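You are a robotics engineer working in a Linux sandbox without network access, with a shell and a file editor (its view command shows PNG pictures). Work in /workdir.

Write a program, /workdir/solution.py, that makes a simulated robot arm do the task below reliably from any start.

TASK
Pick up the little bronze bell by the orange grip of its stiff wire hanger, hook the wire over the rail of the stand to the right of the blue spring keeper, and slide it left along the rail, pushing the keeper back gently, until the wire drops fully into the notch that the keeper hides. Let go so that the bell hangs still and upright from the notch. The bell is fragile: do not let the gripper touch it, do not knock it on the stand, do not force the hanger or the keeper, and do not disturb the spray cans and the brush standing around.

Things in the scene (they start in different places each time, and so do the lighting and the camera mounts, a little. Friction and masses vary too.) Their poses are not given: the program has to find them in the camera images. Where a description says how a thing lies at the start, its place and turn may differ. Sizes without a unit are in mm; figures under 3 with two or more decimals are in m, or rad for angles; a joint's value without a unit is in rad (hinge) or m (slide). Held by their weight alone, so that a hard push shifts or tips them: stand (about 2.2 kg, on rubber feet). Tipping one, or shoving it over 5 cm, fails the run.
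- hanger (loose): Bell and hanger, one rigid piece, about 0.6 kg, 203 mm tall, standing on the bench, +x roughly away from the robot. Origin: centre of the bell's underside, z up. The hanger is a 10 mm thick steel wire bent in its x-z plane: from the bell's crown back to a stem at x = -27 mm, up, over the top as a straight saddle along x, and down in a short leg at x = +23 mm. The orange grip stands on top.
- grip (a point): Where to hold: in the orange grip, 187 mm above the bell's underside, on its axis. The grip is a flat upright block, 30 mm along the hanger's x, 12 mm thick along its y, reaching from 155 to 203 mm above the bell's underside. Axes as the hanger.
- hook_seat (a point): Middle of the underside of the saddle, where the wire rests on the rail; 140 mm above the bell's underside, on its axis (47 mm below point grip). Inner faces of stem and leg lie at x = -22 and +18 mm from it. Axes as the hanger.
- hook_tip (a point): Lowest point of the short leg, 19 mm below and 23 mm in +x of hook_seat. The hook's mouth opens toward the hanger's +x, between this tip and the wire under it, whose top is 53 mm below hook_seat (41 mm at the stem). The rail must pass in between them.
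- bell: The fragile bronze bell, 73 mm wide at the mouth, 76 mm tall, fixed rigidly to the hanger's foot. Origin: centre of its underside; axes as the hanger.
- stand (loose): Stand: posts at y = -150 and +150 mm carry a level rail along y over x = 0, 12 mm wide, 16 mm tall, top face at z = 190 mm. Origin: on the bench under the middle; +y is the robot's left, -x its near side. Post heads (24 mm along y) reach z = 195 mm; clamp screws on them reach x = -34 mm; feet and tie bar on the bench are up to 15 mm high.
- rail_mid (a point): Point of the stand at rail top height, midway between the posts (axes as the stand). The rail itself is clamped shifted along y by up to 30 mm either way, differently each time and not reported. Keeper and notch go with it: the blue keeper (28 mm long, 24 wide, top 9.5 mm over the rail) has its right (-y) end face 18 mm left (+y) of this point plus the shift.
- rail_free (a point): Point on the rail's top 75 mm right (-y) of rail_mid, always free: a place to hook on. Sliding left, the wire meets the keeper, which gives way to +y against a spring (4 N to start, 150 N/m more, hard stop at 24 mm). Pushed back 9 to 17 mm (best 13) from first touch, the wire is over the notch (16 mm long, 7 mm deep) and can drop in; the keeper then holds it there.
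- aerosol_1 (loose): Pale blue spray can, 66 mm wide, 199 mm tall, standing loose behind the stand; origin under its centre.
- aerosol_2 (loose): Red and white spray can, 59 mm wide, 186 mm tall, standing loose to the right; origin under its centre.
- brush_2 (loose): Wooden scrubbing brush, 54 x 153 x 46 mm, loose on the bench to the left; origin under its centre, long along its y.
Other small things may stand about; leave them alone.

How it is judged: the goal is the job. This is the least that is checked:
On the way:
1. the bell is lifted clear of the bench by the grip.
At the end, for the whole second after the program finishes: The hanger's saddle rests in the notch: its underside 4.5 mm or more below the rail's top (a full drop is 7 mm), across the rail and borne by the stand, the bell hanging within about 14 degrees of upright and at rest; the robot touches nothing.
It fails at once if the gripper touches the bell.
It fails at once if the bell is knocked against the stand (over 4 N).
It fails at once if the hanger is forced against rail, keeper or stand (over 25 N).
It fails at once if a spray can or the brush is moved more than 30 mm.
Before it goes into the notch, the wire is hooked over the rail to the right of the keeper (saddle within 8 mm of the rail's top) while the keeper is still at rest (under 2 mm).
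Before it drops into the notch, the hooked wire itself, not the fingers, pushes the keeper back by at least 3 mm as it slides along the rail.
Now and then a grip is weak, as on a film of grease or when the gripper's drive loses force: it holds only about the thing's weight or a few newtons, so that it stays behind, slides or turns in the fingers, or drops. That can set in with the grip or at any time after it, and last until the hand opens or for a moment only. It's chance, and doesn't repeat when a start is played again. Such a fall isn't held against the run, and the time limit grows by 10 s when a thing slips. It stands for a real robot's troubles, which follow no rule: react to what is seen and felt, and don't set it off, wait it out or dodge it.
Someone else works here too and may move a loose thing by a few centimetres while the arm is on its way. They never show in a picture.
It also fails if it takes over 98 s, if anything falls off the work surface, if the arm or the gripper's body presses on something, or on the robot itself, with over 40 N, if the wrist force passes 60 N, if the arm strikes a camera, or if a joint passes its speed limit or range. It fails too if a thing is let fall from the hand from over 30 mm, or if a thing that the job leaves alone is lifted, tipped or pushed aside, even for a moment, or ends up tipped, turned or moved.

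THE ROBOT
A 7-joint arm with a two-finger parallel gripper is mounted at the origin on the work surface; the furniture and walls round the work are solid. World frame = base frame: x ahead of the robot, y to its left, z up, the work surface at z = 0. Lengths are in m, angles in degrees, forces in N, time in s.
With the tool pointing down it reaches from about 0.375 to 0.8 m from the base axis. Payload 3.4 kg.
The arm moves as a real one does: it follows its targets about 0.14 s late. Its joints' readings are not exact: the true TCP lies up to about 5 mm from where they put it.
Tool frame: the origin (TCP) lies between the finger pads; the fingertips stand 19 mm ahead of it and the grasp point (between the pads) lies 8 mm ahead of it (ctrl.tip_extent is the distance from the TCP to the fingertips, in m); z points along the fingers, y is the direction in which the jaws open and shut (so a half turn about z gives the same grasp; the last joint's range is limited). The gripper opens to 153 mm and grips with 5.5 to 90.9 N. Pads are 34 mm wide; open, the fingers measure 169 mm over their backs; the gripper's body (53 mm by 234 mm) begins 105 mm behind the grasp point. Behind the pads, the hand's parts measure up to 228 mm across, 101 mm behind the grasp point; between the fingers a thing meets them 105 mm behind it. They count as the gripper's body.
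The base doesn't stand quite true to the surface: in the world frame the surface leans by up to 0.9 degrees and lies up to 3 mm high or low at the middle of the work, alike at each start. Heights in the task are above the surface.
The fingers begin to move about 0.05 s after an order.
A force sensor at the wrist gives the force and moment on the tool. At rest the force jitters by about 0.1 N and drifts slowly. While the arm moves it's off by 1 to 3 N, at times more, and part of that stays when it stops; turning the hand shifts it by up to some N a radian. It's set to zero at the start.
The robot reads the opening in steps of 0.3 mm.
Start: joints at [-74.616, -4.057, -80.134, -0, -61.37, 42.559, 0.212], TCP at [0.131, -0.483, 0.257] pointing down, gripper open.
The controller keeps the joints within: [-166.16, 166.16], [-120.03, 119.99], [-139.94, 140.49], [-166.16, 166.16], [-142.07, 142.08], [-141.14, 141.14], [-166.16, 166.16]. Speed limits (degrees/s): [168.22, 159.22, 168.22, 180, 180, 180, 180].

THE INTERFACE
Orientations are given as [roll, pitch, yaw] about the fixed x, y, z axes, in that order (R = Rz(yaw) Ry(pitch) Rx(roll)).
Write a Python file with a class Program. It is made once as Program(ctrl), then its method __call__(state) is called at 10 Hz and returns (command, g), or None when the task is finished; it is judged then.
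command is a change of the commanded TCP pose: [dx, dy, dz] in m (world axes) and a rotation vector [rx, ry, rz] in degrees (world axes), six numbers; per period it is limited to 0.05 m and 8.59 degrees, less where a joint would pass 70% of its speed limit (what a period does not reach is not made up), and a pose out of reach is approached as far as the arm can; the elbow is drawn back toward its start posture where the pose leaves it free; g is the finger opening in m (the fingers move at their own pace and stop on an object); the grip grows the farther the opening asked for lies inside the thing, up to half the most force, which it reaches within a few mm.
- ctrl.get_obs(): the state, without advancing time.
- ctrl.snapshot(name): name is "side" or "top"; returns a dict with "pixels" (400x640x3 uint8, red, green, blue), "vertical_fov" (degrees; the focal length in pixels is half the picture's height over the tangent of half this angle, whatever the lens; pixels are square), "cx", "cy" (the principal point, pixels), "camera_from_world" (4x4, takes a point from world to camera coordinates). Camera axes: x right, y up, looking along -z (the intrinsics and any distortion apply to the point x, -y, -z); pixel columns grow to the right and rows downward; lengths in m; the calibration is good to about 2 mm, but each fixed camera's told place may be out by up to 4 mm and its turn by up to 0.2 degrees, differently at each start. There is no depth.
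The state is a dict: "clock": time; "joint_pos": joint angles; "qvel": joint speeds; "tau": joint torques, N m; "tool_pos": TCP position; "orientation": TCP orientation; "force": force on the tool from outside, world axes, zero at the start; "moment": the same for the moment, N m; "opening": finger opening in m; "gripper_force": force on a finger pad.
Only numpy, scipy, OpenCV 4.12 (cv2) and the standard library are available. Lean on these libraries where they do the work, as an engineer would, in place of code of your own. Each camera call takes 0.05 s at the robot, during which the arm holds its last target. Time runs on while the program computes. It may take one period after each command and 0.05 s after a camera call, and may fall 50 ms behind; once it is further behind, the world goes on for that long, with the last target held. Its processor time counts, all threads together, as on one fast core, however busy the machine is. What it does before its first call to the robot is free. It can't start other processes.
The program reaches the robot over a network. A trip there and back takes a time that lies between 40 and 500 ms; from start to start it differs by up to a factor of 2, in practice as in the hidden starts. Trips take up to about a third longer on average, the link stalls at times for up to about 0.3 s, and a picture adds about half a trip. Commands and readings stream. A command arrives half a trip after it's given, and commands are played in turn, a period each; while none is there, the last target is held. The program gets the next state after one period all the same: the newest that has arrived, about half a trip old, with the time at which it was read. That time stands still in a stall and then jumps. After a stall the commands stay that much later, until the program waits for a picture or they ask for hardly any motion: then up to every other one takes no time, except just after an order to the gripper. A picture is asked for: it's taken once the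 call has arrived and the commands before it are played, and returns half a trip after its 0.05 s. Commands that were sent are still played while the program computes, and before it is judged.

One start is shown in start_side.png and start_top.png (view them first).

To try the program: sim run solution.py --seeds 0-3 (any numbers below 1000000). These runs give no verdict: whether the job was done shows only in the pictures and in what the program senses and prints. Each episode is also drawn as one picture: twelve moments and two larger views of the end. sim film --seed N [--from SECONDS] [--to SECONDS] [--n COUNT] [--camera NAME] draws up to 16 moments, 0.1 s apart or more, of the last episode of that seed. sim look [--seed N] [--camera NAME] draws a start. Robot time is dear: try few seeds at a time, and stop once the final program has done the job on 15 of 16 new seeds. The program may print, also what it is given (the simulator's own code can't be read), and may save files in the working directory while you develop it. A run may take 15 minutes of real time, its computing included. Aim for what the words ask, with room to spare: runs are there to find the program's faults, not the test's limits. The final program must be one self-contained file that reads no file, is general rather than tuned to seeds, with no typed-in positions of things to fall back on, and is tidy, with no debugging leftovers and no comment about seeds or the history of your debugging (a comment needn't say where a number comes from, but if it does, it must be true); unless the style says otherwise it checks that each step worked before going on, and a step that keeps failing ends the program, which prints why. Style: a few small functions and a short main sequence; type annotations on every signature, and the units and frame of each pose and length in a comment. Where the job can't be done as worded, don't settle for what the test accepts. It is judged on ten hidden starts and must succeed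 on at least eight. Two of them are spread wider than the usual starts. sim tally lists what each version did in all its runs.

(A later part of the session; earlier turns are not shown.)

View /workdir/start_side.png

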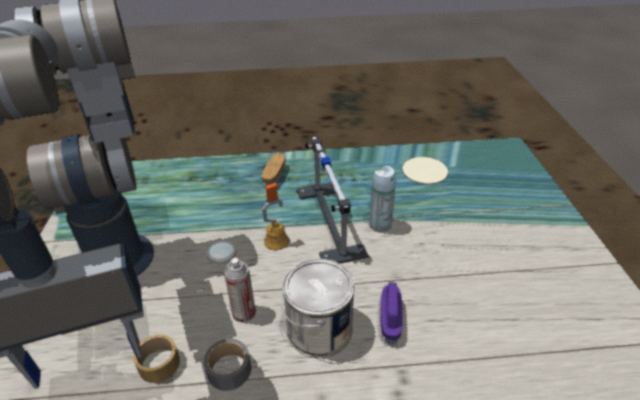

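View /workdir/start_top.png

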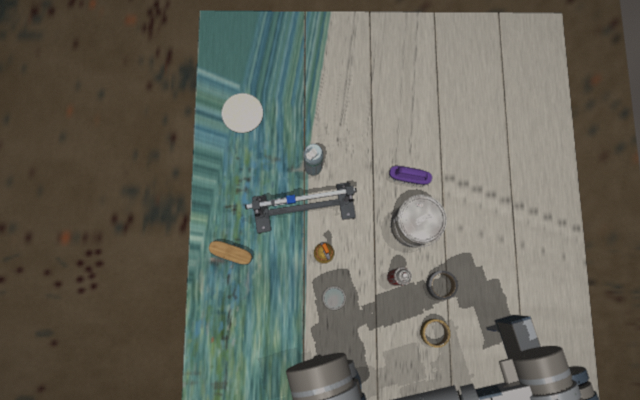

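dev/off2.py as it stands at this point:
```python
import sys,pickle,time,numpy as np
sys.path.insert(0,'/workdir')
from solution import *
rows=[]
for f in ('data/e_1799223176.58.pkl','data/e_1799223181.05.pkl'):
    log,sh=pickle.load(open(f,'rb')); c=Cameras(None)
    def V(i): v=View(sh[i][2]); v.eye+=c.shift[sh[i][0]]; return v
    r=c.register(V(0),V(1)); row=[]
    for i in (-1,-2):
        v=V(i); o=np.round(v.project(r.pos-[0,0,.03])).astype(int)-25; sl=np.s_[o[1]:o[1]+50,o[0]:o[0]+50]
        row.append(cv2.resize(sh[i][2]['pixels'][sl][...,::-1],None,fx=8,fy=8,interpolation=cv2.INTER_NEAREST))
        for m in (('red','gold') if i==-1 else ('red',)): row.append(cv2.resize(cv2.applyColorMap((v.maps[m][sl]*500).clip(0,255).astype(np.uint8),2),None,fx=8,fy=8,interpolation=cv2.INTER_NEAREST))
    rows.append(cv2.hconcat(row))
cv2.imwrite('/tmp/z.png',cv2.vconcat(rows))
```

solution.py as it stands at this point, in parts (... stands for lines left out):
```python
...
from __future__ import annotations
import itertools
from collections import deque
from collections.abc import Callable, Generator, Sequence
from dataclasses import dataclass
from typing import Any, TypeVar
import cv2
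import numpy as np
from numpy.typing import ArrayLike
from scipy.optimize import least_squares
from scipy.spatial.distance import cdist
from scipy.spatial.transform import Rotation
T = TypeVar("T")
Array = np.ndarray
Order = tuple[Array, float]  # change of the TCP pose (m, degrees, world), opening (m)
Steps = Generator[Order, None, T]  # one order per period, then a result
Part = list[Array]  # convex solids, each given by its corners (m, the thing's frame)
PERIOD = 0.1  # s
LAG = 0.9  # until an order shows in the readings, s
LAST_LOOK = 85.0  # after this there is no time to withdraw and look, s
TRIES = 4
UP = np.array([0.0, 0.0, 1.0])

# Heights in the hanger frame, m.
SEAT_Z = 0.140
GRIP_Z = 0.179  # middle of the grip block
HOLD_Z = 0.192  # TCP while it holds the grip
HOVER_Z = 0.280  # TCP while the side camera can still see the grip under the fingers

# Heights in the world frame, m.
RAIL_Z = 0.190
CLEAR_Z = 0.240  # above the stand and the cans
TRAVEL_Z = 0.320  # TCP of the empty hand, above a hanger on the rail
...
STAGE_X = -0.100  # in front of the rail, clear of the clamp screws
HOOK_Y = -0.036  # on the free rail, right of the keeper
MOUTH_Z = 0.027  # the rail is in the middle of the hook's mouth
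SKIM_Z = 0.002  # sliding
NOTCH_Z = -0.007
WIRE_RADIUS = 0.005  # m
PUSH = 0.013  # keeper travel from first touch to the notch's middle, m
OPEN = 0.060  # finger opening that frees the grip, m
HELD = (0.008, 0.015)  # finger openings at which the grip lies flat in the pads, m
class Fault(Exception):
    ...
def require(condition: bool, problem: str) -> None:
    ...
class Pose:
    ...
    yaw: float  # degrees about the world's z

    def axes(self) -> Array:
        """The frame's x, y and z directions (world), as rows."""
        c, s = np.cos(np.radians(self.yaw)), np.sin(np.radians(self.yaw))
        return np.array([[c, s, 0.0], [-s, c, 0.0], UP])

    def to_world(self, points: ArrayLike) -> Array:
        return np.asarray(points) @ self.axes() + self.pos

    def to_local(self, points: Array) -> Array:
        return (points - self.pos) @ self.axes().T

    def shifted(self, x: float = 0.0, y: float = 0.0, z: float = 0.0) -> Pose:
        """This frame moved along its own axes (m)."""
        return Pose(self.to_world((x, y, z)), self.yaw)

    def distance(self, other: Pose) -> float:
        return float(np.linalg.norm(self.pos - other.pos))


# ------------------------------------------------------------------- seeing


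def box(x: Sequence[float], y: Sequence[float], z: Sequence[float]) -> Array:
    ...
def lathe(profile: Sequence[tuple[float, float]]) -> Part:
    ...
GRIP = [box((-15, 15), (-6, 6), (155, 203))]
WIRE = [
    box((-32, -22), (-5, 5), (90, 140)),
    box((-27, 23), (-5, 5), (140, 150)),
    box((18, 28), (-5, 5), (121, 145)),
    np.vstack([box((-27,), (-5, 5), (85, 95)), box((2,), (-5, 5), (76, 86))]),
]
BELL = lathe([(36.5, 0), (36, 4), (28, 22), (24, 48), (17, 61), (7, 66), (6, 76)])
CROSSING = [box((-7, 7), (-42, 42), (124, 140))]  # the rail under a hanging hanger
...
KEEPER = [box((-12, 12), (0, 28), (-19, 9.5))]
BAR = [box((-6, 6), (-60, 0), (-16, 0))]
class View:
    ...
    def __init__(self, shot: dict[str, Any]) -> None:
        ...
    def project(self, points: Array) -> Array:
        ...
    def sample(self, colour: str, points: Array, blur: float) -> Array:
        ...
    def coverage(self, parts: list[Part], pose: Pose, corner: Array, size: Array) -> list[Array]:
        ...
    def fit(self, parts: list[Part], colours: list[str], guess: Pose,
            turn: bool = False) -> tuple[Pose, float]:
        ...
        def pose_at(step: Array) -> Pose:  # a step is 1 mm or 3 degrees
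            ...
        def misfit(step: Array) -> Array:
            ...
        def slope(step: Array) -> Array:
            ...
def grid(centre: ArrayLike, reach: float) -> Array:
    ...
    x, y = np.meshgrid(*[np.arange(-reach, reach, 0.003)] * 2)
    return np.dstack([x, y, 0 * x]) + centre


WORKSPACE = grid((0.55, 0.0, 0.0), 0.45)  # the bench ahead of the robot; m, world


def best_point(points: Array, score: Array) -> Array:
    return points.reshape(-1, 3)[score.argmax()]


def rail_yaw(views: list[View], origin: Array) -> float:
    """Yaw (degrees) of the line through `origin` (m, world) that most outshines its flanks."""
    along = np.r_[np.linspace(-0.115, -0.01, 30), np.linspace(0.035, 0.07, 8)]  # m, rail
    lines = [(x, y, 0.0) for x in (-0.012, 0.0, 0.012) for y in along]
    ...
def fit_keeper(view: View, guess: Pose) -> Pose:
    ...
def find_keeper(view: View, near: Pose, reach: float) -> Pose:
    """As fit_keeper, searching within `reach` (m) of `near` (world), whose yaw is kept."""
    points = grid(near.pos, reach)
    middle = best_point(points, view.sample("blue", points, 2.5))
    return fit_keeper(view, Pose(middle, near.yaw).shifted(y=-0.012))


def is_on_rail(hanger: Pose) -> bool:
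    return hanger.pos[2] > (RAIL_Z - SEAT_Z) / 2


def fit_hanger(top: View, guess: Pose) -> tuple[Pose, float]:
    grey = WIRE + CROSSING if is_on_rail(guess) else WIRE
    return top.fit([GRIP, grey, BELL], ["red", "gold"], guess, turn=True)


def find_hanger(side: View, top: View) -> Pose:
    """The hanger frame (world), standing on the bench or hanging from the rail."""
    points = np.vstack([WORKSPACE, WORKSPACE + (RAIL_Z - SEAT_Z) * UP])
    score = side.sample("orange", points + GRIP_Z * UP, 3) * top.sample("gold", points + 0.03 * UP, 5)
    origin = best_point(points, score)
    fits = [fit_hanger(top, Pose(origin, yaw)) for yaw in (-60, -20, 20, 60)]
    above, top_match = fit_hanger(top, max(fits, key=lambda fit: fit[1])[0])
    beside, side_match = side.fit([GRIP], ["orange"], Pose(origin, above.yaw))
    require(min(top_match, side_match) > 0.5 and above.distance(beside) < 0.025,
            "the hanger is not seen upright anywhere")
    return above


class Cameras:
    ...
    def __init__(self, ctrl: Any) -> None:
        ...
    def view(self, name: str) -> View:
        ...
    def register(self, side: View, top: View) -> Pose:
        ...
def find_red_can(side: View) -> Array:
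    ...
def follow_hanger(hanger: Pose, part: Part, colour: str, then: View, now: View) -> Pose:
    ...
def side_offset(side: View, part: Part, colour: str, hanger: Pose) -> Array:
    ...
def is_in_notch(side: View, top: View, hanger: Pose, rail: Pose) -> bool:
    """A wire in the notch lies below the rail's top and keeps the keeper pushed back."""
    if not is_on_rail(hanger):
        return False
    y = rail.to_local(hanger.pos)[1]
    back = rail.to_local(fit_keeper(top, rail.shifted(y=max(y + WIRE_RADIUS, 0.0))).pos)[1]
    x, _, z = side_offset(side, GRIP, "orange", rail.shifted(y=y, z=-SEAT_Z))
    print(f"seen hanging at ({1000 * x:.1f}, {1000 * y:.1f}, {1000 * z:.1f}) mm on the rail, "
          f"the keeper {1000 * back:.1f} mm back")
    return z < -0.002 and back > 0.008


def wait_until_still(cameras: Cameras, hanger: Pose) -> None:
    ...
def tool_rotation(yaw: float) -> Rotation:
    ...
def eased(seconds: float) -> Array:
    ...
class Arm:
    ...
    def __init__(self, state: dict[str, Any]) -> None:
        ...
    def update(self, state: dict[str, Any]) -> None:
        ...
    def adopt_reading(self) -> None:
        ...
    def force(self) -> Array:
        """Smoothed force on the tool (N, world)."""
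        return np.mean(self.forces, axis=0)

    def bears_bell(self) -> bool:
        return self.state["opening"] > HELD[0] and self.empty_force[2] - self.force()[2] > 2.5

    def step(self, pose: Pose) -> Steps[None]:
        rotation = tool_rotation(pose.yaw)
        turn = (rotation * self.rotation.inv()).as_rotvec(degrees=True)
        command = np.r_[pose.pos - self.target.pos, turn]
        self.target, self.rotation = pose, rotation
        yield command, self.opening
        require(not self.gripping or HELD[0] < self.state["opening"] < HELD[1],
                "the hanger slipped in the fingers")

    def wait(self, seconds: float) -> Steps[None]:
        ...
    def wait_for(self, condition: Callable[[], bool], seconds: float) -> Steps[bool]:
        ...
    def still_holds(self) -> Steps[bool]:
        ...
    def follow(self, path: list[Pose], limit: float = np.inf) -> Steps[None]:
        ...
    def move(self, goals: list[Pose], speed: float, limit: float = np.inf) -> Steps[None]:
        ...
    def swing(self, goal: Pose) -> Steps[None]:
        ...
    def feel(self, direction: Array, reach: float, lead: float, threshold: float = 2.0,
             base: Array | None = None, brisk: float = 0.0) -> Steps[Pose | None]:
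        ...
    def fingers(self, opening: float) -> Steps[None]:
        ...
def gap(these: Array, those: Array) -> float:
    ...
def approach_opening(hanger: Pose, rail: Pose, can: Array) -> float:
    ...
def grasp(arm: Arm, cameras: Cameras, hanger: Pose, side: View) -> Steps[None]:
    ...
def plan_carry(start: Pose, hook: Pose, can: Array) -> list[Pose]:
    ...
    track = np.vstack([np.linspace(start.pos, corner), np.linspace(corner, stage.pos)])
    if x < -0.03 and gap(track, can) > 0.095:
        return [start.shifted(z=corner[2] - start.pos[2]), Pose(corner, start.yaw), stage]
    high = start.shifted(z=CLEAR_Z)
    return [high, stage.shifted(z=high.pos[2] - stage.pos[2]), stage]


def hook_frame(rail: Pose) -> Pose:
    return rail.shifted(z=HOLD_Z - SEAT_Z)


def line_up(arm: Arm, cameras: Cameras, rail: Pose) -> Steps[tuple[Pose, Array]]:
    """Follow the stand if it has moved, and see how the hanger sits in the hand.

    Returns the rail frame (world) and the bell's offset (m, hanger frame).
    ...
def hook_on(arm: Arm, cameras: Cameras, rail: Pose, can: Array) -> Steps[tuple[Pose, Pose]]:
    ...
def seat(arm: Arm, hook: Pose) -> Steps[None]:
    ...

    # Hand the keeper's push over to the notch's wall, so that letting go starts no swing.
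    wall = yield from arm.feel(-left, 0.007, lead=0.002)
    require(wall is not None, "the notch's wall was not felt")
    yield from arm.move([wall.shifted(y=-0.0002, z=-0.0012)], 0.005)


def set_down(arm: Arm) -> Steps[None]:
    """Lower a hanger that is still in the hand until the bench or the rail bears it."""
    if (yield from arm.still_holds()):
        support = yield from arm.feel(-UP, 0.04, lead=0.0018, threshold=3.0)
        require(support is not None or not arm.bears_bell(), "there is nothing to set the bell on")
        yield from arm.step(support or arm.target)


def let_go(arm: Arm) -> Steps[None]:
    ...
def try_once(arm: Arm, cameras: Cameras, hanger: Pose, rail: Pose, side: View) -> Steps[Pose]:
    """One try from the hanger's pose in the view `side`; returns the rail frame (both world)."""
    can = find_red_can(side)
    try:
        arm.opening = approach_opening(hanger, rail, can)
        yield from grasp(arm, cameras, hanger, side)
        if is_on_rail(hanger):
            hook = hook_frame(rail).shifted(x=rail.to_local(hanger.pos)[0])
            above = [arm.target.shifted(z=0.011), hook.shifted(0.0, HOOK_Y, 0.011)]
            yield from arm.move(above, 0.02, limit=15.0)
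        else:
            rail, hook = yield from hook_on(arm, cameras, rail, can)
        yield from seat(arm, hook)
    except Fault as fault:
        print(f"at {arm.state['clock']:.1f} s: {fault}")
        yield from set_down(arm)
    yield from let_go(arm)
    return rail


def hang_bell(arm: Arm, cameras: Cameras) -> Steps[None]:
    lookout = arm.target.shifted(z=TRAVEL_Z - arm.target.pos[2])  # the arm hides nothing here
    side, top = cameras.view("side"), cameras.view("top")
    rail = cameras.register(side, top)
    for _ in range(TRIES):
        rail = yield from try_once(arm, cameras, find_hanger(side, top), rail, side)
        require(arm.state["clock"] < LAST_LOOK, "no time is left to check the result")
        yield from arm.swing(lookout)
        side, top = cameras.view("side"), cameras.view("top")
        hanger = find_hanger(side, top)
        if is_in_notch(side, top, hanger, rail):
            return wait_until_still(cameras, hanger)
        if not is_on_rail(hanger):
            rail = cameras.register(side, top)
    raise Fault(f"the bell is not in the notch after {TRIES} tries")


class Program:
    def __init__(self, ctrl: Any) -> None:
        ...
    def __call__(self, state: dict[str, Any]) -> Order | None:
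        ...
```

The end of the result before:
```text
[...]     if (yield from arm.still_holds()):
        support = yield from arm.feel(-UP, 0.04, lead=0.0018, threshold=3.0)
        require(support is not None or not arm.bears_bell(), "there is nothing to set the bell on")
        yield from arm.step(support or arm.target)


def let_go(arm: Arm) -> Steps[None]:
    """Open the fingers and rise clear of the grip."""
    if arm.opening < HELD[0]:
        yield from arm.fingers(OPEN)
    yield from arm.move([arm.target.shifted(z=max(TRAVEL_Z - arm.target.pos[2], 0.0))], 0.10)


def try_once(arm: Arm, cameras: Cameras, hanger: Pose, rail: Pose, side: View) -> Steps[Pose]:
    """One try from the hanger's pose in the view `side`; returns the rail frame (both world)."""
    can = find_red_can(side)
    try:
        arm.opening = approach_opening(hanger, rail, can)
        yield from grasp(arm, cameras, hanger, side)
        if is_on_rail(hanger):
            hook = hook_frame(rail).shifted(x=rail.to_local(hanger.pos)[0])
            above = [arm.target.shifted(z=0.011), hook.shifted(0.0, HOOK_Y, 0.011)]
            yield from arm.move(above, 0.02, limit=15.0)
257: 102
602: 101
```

```bash
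cd /workdir; python3 - <<'E'
s=open('solution.py').read()
def rep(a,b):
    global s
    assert s.count(a)==1,a
    s=s.replace(a,b)
a=s.index('def seat('); b=s.index('def set_down')
s=s[:a]+'''def rehook(arm: Arm, hanger: Pose, rail: Pose) -> Steps[Pose]:
    """Bring a hanger taken on the rail back to the free rail; returns the hook frame (world)."""
    hook = hook_frame(rail).shifted(x=rail.to_local(hanger.pos)[0])
    lift = 0.011  # clears the notch, with the rail still inside the hook; m
    yield from arm.move([arm.target.shifted(z=lift), hook.shifted(0.0, HOOK_Y, lift)], 0.02,
                        limit=15.0)
    return hook


def lower_to_rail(arm: Arm, hook: Pose) -> Steps[Pose]:
    """Touch the rail's top and skim just over it; returns the TCP pose (world) of the touch."""
    height = hook.to_local(arm.target.pos)[2]
    top = yield from arm.feel(-UP, height + 0.010, lead=0.001, brisk=height - 0.002)
    require(top is not None, "the rail's top was not felt")
    yield from arm.move([top.shifted(z=SKIM_Z)], 0.01)
    require((yield from arm.wait_for(arm.bears_bell, 1.0)), "the hanger slid down in the fingers")
    return top


def push_keeper(arm: Arm, hook: Pose) -> Steps[None]:
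    """Slide along the hook frame (world) to the keeper and push until over the notch."""
    left, free = hook.axes()[1], arm.force()
    keeper = yield from arm.feel(left, -HOOK_Y - WIRE_RADIUS + 0.018, lead=0.006, threshold=2.3)
    require(keeper is not None, "the keeper was not felt")
    yield from arm.move([keeper.shifted(y=PUSH)], 0.008, limit=10.0)
    require((free - arm.force()) @ left > 3.0, "the keeper does not push back")


def sink_into_notch(arm: Arm, top: Pose, free: Array) -> Steps[None]:
    """Seat the wire below the rail's `top` (TCP, world); `free` is the force (N) of free hanging.

    The notch's wall takes over the keeper's push, so that letting go starts no swing.
    """
    floor = yield from arm.feel(-UP, SKIM_Z - NOTCH_Z + 0.003, 0.0016, threshold=3.8, base=free)
    require(floor is not None, "the notch's floor was not felt")
    yield from arm.move([floor.shifted(z=0.001)], 0.01)
    depth = top.pos[2] - floor.pos[2]
    print(f"the wire went {1000 * depth:.1f} mm down")
    require(depth > 0.0045, "the wire did not drop into the notch")
    wall = yield from arm.feel(-top.axes()[1], 0.007, lead=0.002)
    require(wall is not None, "the notch's wall was not felt")
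    yield from arm.move([wall.shifted(y=-0.0002, z=-0.0012)], 0.005)


'''+s[b:]
rep('''            hook = hook_frame(rail).shifted(x=rail.to_local(hanger.pos)[0])
            above = [arm.target.shifted(z=0.011), hook.shifted(0.0, HOOK_Y, 0.011)]
            yield from arm.move(above, 0.02, limit=15.0)
''','''            hook = yield from rehook(arm, hanger, rail)
''')
rep('''        yield from seat(arm, hook)
''','''        top = yield from lower_to_rail(arm, hook)
        free = arm.force()
        yield from push_keeper(arm, hook)
        yield from sink_into_notch(arm, top, free)
''')
rep('''    score = side.sample("orange", points + GRIP_Z * UP, 3) * top.sample("gold", points + 0.03 * UP, 5)
    origin = best_point(points, score)
''','''    grip_seen = side.sample("orange", points + GRIP_Z * UP, 3)
    bell_seen = top.sample("gold", points + BELL_Z * UP, 5)
    origin = best_point(points, grip_seen * bell_seen)
''')
rep('SEAT_Z = 0.140\n','BELL_Z = 0.030  # middle of the bell\nSEAT_Z = 0.140\n')
rep('''def hook_frame(rail: Pose) -> Pose:
''','''def hook_frame(rail: Pose) -> Pose:
    """The hook frame for a nominal grasp; both frames in the world."""
''')
rep('''def is_on_rail(hanger: Pose) -> bool:
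''','''def is_on_rail(hanger: Pose) -> bool:
    """Whether the hanger frame (world) is at hanging height."""
''')
rep('''def fit_hanger(top: View, guess: Pose) -> tuple[Pose, float]:
''','''def fit_hanger(top: View, guess: Pose) -> tuple[Pose, float]:
    """The hanger frame (world) near `guess` in the top view, and how well it matches."""
''')
rep('''def best_point(points: Array, score: Array) -> Array:
''','''def best_point(points: Array, score: Array) -> Array:
    """The point (m, world) of a grid with the highest score."""
''')
rep('''    def to_world(self, points: ArrayLike) -> Array:
''','''    def to_world(self, points: ArrayLike) -> Array:
        """Points (m) from this frame to the world."""
''')
rep('''    def to_local(self, points: Array) -> Array:
''','''    def to_local(self, points: Array) -> Array:
        """Points (m) from the world to this frame."""
''')
rep('''    def distance(self, other: Pose) -> float:
''','''    def distance(self, other: Pose) -> float:
        """Between the origins, m."""
''')
rep('''    def step(self, pose: Pose) -> Steps[None]:
''','''    def step(self, pose: Pose) -> Steps[None]:
        """Order a pose for one period, and watch the grip."""
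''')
rep('''    """A wire in the notch lies below the rail's top and keeps the keeper pushed back."""''','''    """A wire in the notch lies low and keeps the keeper pushed back; poses in the world."""''')
rep('''    lookout = arm.target.shifted(z=TRAVEL_Z - arm.target.pos[2])  # the arm hides nothing here
''','''    # TCP pose (world) over the arm's start, where it hides nothing from the cameras.
    lookout = arm.target.shifted(z=TRAVEL_Z - arm.target.pos[2])
''')
open('solution.py','w').write(s)
E
awk 'length>100{print FNR": "length}' solution.py; tail -62 solution.py; sim run solution.py --seeds 100-107
```

```text


def let_go(arm: Arm) -> Steps[None]:
    """Open the fingers and rise clear of the grip."""
    if arm.opening < HELD[0]:
        yield from arm.fingers(OPEN)
    yield from arm.move([arm.target.shifted(z=max(TRAVEL_Z - arm.target.pos[2], 0.0))], 0.10)


def try_once(arm: Arm, cameras: Cameras, hanger: Pose, rail: Pose, side: View) -> Steps[Pose]:
    """One try from the hanger's pose in the view `side`; returns the rail frame (both world)."""
    can = find_red_can(side)
    try:
        arm.opening = approach_opening(hanger, rail, can)
        yield from grasp(arm, cameras, hanger, side)
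        if is_on_rail(hanger):
            hook = yield from rehook(arm, hanger, rail)
        else:
            rail, hook = yield from hook_on(arm, cameras, rail, can)
        top = yield from lower_to_rail(arm, hook)
        free = arm.force()
        yield from push_keeper(arm, hook)
        yield from sink_into_notch(arm, top, free)
    except Fault as fault:
        print(f"at {arm.state['clock']:.1f} s: {fault}")
        yield from set_down(arm)
    yield from let_go(arm)
    return rail


def hang_bell(arm: Arm, cameras: Cameras) -> Steps[None]:
    # TCP pose (world) over the arm's start, where it hides nothing from the cameras.
    lookout = arm.target.shifted(z=TRAVEL_Z - arm.target.pos[2])
    side, top = cameras.view("side"), cameras.view("top")
    rail = cameras.register(side, top)
    for _ in range(TRIES):
        rail = yield from try_once(arm, cameras, find_hanger(side, top), rail, side)
        require(arm.state["clock"] < LAST_LOOK, "no time is left to check the result")
        yield from arm.swing(lookout)
        side, top = cameras.view("side"), cameras.view("top")
        hanger = find_hanger(side, top)
        if is_in_notch(side, top, hanger, rail):
            return wait_until_still(cameras, hanger)
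        if not is_on_rail(hanger):
            rail = cameras.register(side, top)
    raise Fault(f"the bell is not in the notch after {TRIES} tries")


class Program:
    def __init__(self, ctrl: Any) -> None:
        self.arm = Arm(ctrl.get_obs())
        self.steps = hang_bell(self.arm, Cameras(ctrl))

    def __call__(self, state: dict[str, Any]) -> Order | None:
        self.arm.update(state)
        try:
            return next(self.steps)
        except StopIteration:
            print("done: the bell hangs still in the notch")
        except Fault as fault:
            print(f"stopping: {fault}")
        return None
seed 100: ran (55.83 s, 0.41 s of it while the program computed)
  peaks (forces smoothed over 0.04 s; joint_speed as a share of its limit): {'wrist_N': 10.41, 'joint_speed': 0.3}
  printed:
    the bell is held 3.9 mm ahead and -5.5 mm high
    the wire went 5.9 mm down
    seen hanging at (1.3, 5.7, -7.2) mm on the rail, the keeper 12.2 mm back
    done: the bell hangs still in the notch
seed 101: ran (57.4 s, 0.47 s of it while the program computed)
  peaks (forces smoothed over 0.04 s; joint_speed as a share of its limit): {'wrist_N': 9.19, 'joint_speed': 0.24}
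  printed:
    the bell is held 0.9 mm ahead and -2.1 mm high
    the wire went 5.8 mm down
    seen hanging at (2.4, 5.6, -7.2) mm on the rail, the keeper 12.5 mm back
    done: the bell hangs still in the notch
seed 102: ran (53.12 s, 0.39 s of it while the program computed)
  peaks (forces smoothed over 0.04 s; joint_speed as a share of its limit): {'wrist_N': 8.97, 'joint_speed': 0.29}; upsets: ['hanger was moved 26 mm at 5.6 s']
  printed:
    the hanger has moved 25 mm
    the bell is held 2.2 mm ahead and 2.7 mm high
    the wire went 5.7 mm down
    seen hanging at (-0.9, 5.3, -6.0) mm on the rail, the keeper 13.1 mm back
    done: the bell hangs still in the notch
seed 103: ran (56.03 s, 0.45 s of it while the program computed)
  peaks (forces smoothed over 0.04 s; joint_speed as a share of its limit): {'wrist_N': 9.07, 'joint_speed': 0.3}; upsets: ['hanger was moved 18 mm at 3.5 s']
  printed:
    the hanger has moved 18 mm
    the bell is held 2.9 mm ahead and 5.0 mm high
    the wire went 5.7 mm down
    seen hanging at (1.9, 6.3, -8.3) mm on the rail, the keeper 10.9 mm back
    done: the bell hangs still in the notch
seed 104: ran (52.44 s, 0.38 s of it while the program computed)
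  peaks (forces smoothed over 0.04 s; joint_speed as a share of its limit): {'wrist_N': 9.3, 'joint_speed': 0.29}
  printed:
    the bell is held 0.8 mm ahead and -0.8 mm high
    the wire went 5.9 mm down
    seen hanging at (0.9, 5.5, -6.7) mm on the rail, the keeper 14.7 mm back
    done: the bell hangs still in the notch
seed 105: ran (57.52 s, 0.42 s of it while the program computed)
  peaks (forces smoothed over 0.04 s; joint_speed as a share of its limit): {'wrist_N': 9.93, 'joint_speed': 0.29}; upsets: ['hanger was moved 29 mm at 7.0 s']
  printed:
    the hanger has moved 29 mm
    the bell is held 2.1 mm ahead and 1.9 mm high
    the wire went 5.7 mm down
    seen hanging at (1.1, 6.0, -7.9) mm on the rail, the keeper 12.0 mm back
    done: the bell hangs still in the notch
seed 106: ran (52.03 s, 0.49 s of it while the program computed)
  peaks (forces smoothed over 0.04 s; joint_speed as a share of its limit): {'wrist_N': 9.08, 'joint_speed': 0.26}
  printed:
    the bell is held 0.7 mm ahead and 0.6 mm high
    the wire went 6.0 mm down
    seen hanging at (-0.5, 6.4, -6.7) mm on the rail, the keeper 12.8 mm back
    done: the bell hangs still in the notch
seed 107: ran (54.9 s, 0.41 s of it while the program computed)
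  peaks (forces smoothed over 0.04 s; joint_speed as a share of its limit): {'wrist_N': 10.36, 'joint_speed': 0.27}
  printed:
    the bell is held 1.1 mm ahead and -1.4 mm high
    the wire went 5.9 mm down
    seen hanging at (-1.5, 6.4, -7.6) mm on the rail, the keeper 12.1 mm back
    done: the bell hangs still in the notch
seed 100 drawn, picture: /workdir/pics/film_81_100.png
seed 101 drawn, picture: /workdir/pics/film_81_101.png
seed 102 drawn, picture: /workdir/pics/film_81_102.png
seed 103 drawn, picture: /workdir/pics/film_81_103.png
seed 104 drawn, picture: /workdir/pics/film_81_104.png
seed 105 drawn, picture: /workdir/pics/film_81_105.png
seed 106 drawn, picture: /workdir/pics/film_81_106.png
seed 107 drawn, picture: /workdir/pics/film_81_107.png
8 run
```

```bash
cd /workdir; sim run solution.py --seeds 108-115 | grep -v drawn
```

View /workdir/pics/film_81_105.png

```text
seed 108: ran (54.05 s, 0.41 s of it while the program computed)
  peaks (forces smoothed over 0.04 s; joint_speed as a share of its limit): {'wrist_N': 9.62, 'joint_speed': 0.31}; upsets: ['hanger was moved 27 mm at 3.6 s']
  printed:
    the hanger has moved 27 mm
    the bell is held 3.4 mm ahead and -5.1 mm high
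    the wire went 5.8 mm down
    seen hanging at (1.5, 5.5, -7.3) mm on the rail, the keeper 12.0 mm back
    done: the bell hangs still in the notch
seed 109: ran (60.36 s, 0.45 s of it while the program computed)
  peaks (forces smoothed over 0.04 s; joint_speed as a share of its limit): {'wrist_N': 8.98, 'joint_speed': 0.29}
  printed:
    the bell is held 3.3 mm ahead and -7.2 mm high
    the wire went 6.0 mm down
    seen hanging at (0.2, 5.6, -7.3) mm on the rail, the keeper 11.7 mm back
    done: the bell hangs still in the notch
seed 110: ran (72.59 s, 0.84 s of it while the program computed)
  peaks (forces smoothed over 0.04 s; joint_speed as a share of its limit): {'wrist_N': 10.19, 'joint_speed': 0.29}
  printed:
    at 10.4 s: the hanger slipped in the fingers
    the bell is held 2.1 mm ahead and 2.1 mm high
    the wire went 5.9 mm down
    seen hanging at (0.5, 6.3, -5.6) mm on the rail, the keeper 13.6 mm back
    done: the bell hangs still in the notch
seed 111: ran (54.37 s, 0.4 s of it while the program computed)
  peaks (forces smoothed over 0.04 s; joint_speed as a share of its limit): {'wrist_N': 9.63, 'joint_speed': 0.27}
  printed:
    the bell is held -0.4 mm ahead and -4.3 mm high
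    the wire went 6.0 mm down
    seen hanging at (-1.1, 6.1, -6.8) mm on the rail, the keeper 13.1 mm back
    done: the bell hangs still in the notch
seed 112: ran (51.43 s, 0.35 s of it while the program computed)
  peaks (forces smoothed over 0.04 s; joint_speed as a share of its limit): {'wrist_N': 9.17, 'joint_speed': 0.29}
  printed:
    the bell is held -0.4 mm ahead and 1.8 mm high
    the wire went 5.8 mm down
    seen hanging at (0.5, 5.7, -7.2) mm on the rail, the keeper 12.3 mm back
    done: the bell hangs still in the notch
seed 113: ran (54.0 s, 0.44 s of it while the program computed)
  peaks (forces smoothed over 0.04 s; joint_speed as a share of its limit): {'wrist_N': 9.27, 'joint_speed': 0.3}
  printed:
    the bell is held 1.8 mm ahead and -3.2 mm high
    the wire went 5.7 mm down
    seen hanging at (-0.1, 5.7, -7.7) mm on the rail, the keeper 11.3 mm back
    done: the bell hangs still in the notch
seed 114: ran (52.6 s, 0.47 s of it while the program computed)
  peaks (forces smoothed over 0.04 s; joint_speed as a share of its limit): {'wrist_N': 10.13, 'joint_speed': 0.28}
  printed:
    the bell is held 2.2 mm ahead and -3.4 mm high
    the wire went 5.8 mm down
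    seen hanging at (-0.7, 6.0, -8.5) mm on the rail, the keeper 11.0 mm back
    done: the bell hangs still in the notch
seed 115: ran (53.18 s, 0.47 s of it while the program computed)
  peaks (forces smoothed over 0.04 s; joint_speed as a share of its limit): {'wrist_N': 9.52, 'joint_speed': 0.29}
  printed:
    the bell is held 0.7 mm ahead and -3.9 mm high
    the wire went 6.0 mm down
    seen hanging at (-0.3, 6.2, -7.8) mm on the rail, the keeper 10.6 mm back
    done: the bell hangs still in the notch
8 run
```

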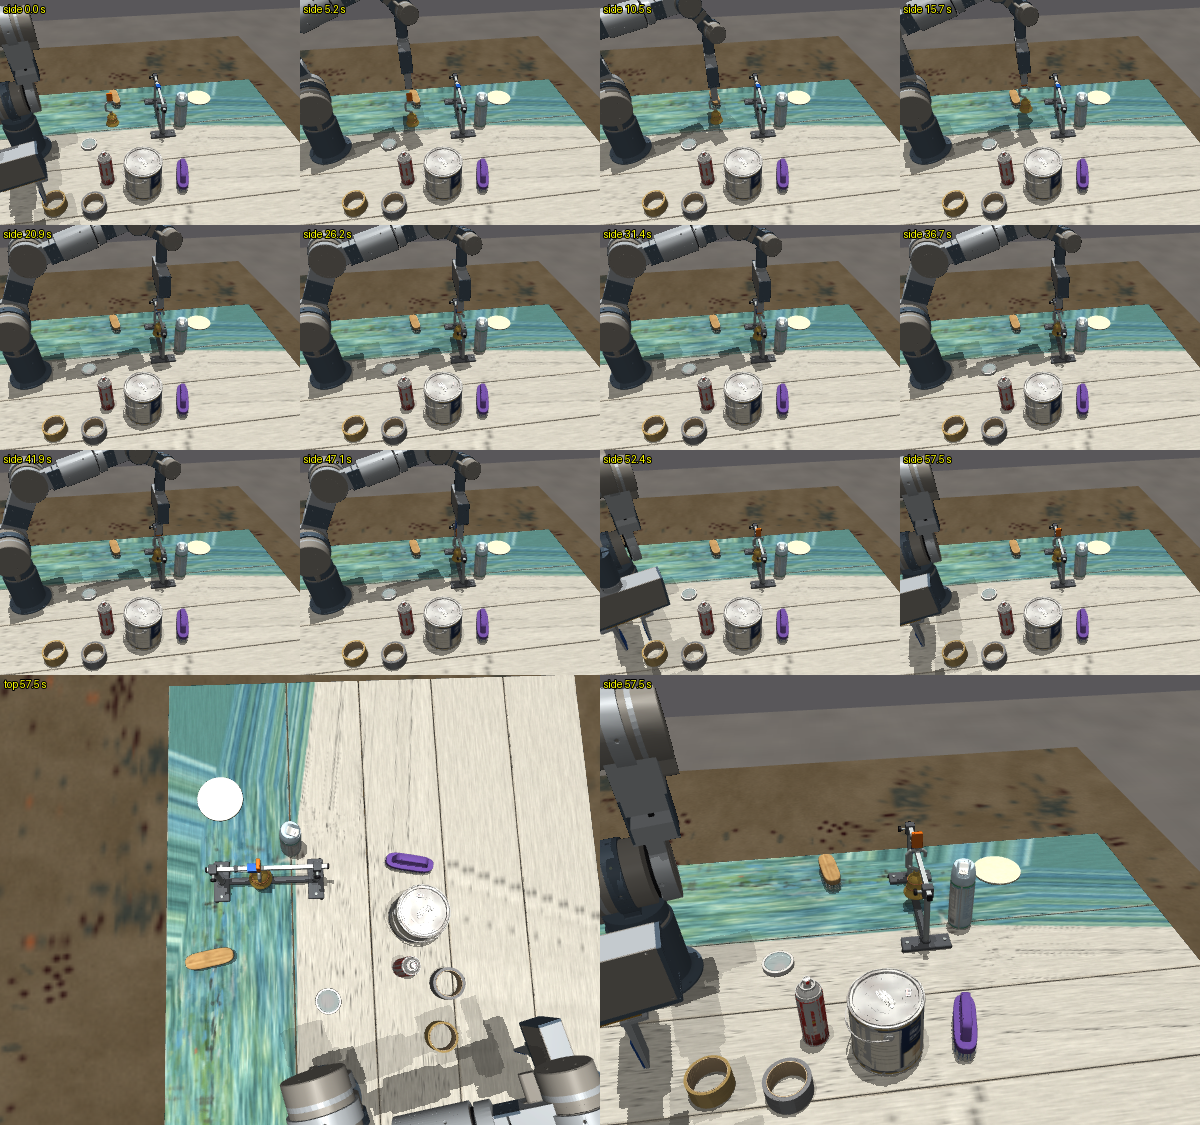

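```bash
cd /workdir; python3 - <<'E'
import cv2,glob,numpy as np
t=[]
for s in range(100,116):
    im=cv2.imread(sorted(glob.glob(f'pics/film_*_{s}.png'))[-1])
    a=np.hstack([im[790:970,170:360],im[790:970,830:1010]]); a=cv2.resize(a,None,fx=1.3,fy=1.3,interpolation=cv2.INTER_CUBIC)
    cv2.putText(a,str(s),(4,18),0,.6,(0,255,255),2); t.append(a)
cv2.imwrite('/tmp/z.png',cv2.vconcat([cv2.hconcat(t[i:i+4]) for i in range(0,16,4)]))
from solution import *
st=dict(tool_pos=[.6,.1,.242],orientation=[180,0,180],force=[0,0,0],opening=.012,clock=0.)
arm=Arm(st); g=rehook(arm,Pose(np.array([.6,.1,.05]),0),Pose(np.array([.6,.11,.19]),0))
try:
    while True: next(g); st=dict(st,tool_pos=arm.target.pos,clock=st['clock']+.1); arm.update(st)
except StopIteration as e: print('rehook dry run',e.value,arm.target)
E
sim tally; rm -rf __pycache__
```

View /tmp/z.png

```text
rehook dry run Pose(pos=array([0.6  , 0.11 , 0.242]), yaw=0) Pose(pos=array([0.6  , 0.074, 0.253]), yaw=np.float64(0.0))
versions 1-2: 45 runs
version 3, dev/exp.py: 2 runs, on seeds 6-7; peak wrist force 10 N, highest fall 0 mm, largest shift of a thing to be left alone 0 mm
version 4, dev/logged.py: 4 runs, on seeds 0-3; peak wrist force 8 N, highest fall 0 mm, largest shift of a thing to be left alone 0 mm
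version 5, dev/logged.py: 4 runs, on seeds 0-3; peak wrist force 15 N, highest fall 0 mm, largest shift of a thing to be left alone 0 mm
version 6, dev/logged.py: 4 runs, on seeds 2-5; peak wrist force 12 N, highest fall 0 mm, largest shift of a thing to be left alone 0 mm
version 7, dev/logged.py: 8 runs, on seeds 8-15; peak wrist force 15 N, highest fall 0 mm, largest shift of a thing to be left alone 0 mm
version 8, dev/inj_A.py: 1 runs, on seeds 14; peak wrist force 10 N, highest fall 58 mm, largest shift of a thing to be left alone 0 mm
version 9, dev/inj_B.py: 1 runs, on seeds 20; peak wrist force 10 N, highest fall 0 mm, largest shift of a thing to be left alone 0 mm
version 10, dev/inj_C.py: 1 runs, on seeds 31; peak wrist force 28 N, highest fall 20 mm, largest shift of a thing to be left alone 0 mm
version 11, dev/inj_D.py: 1 runs, on seeds 23; peak wrist force 10 N, highest fall 0 mm, largest shift of a thing to be left alone 0 mm
version 12, dev/inj_C.py: 1 runs, on seeds 31; peak wrist force 11 N, highest fall 9 mm, largest shift of a thing to be left alone 0 mm
version 13, dev/inj_E.py: 1 runs, on seeds 41; peak wrist force 15 N, highest fall 0 mm, largest shift of a thing to be left alone 0 mm
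version 14, solution.py as it stands: 16 runs, on seeds 100-115; peak wrist force 10 N, highest fall 0 mm, largest shift of a thing to be left alone 0 mm
```

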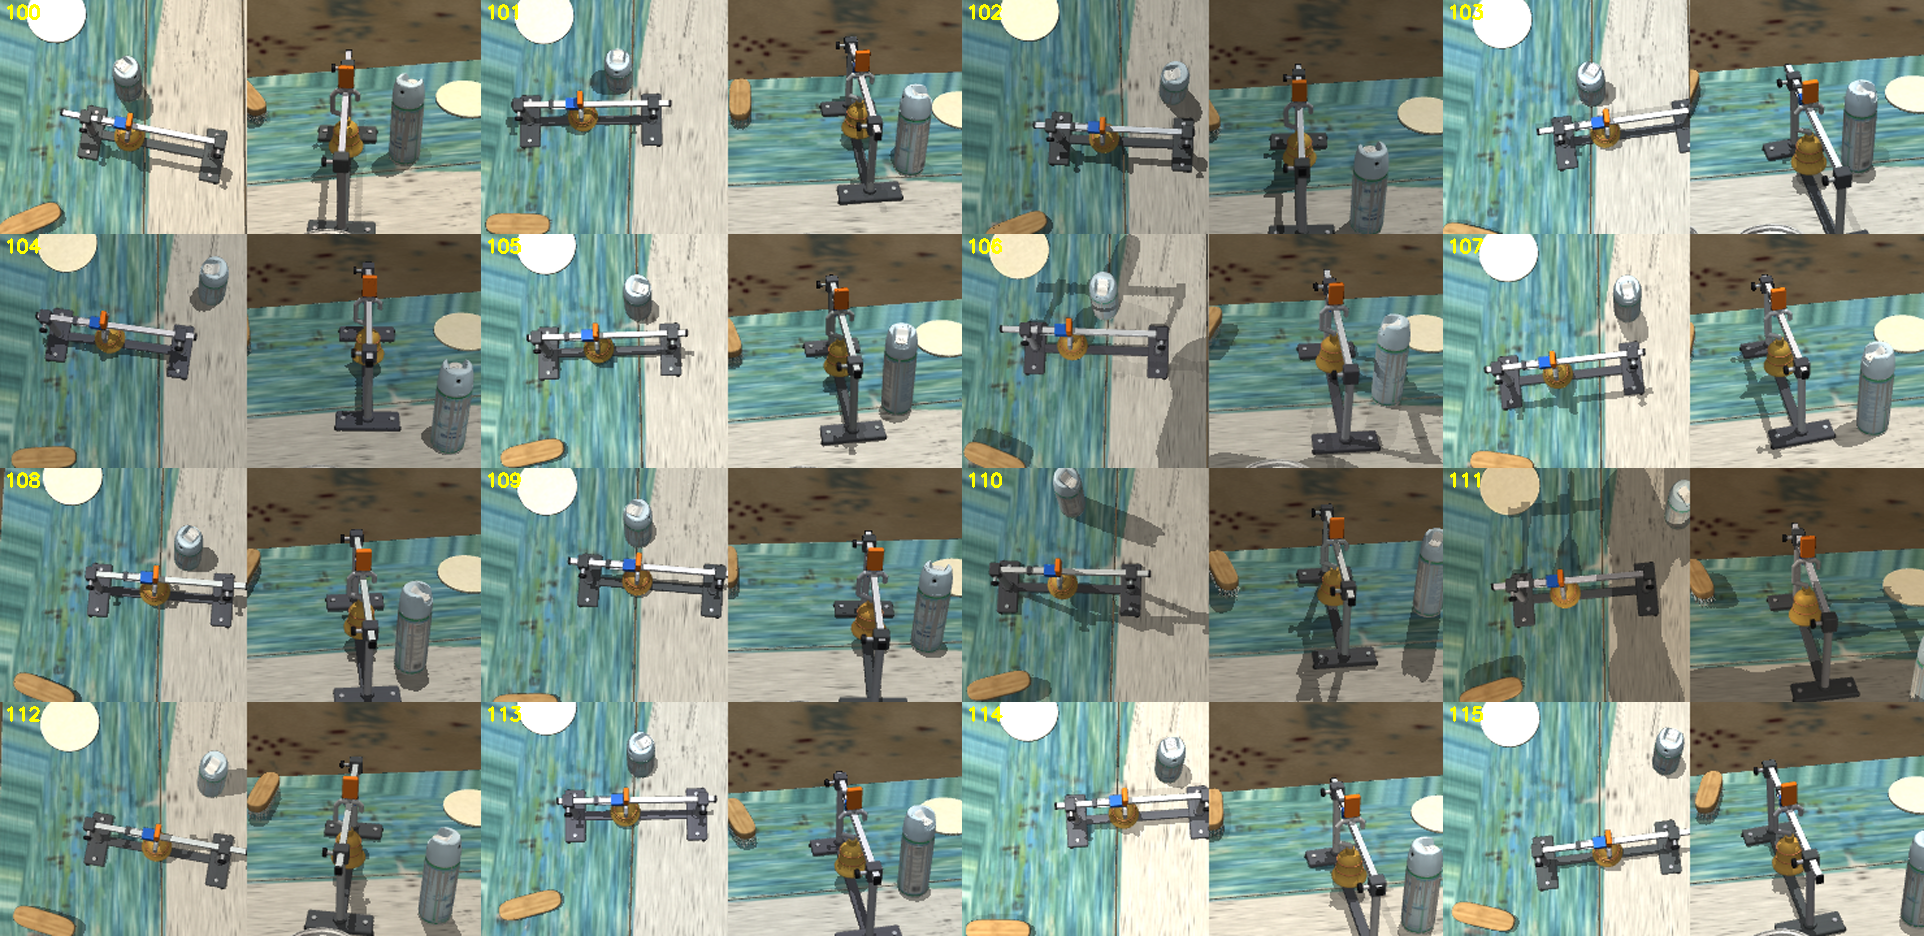

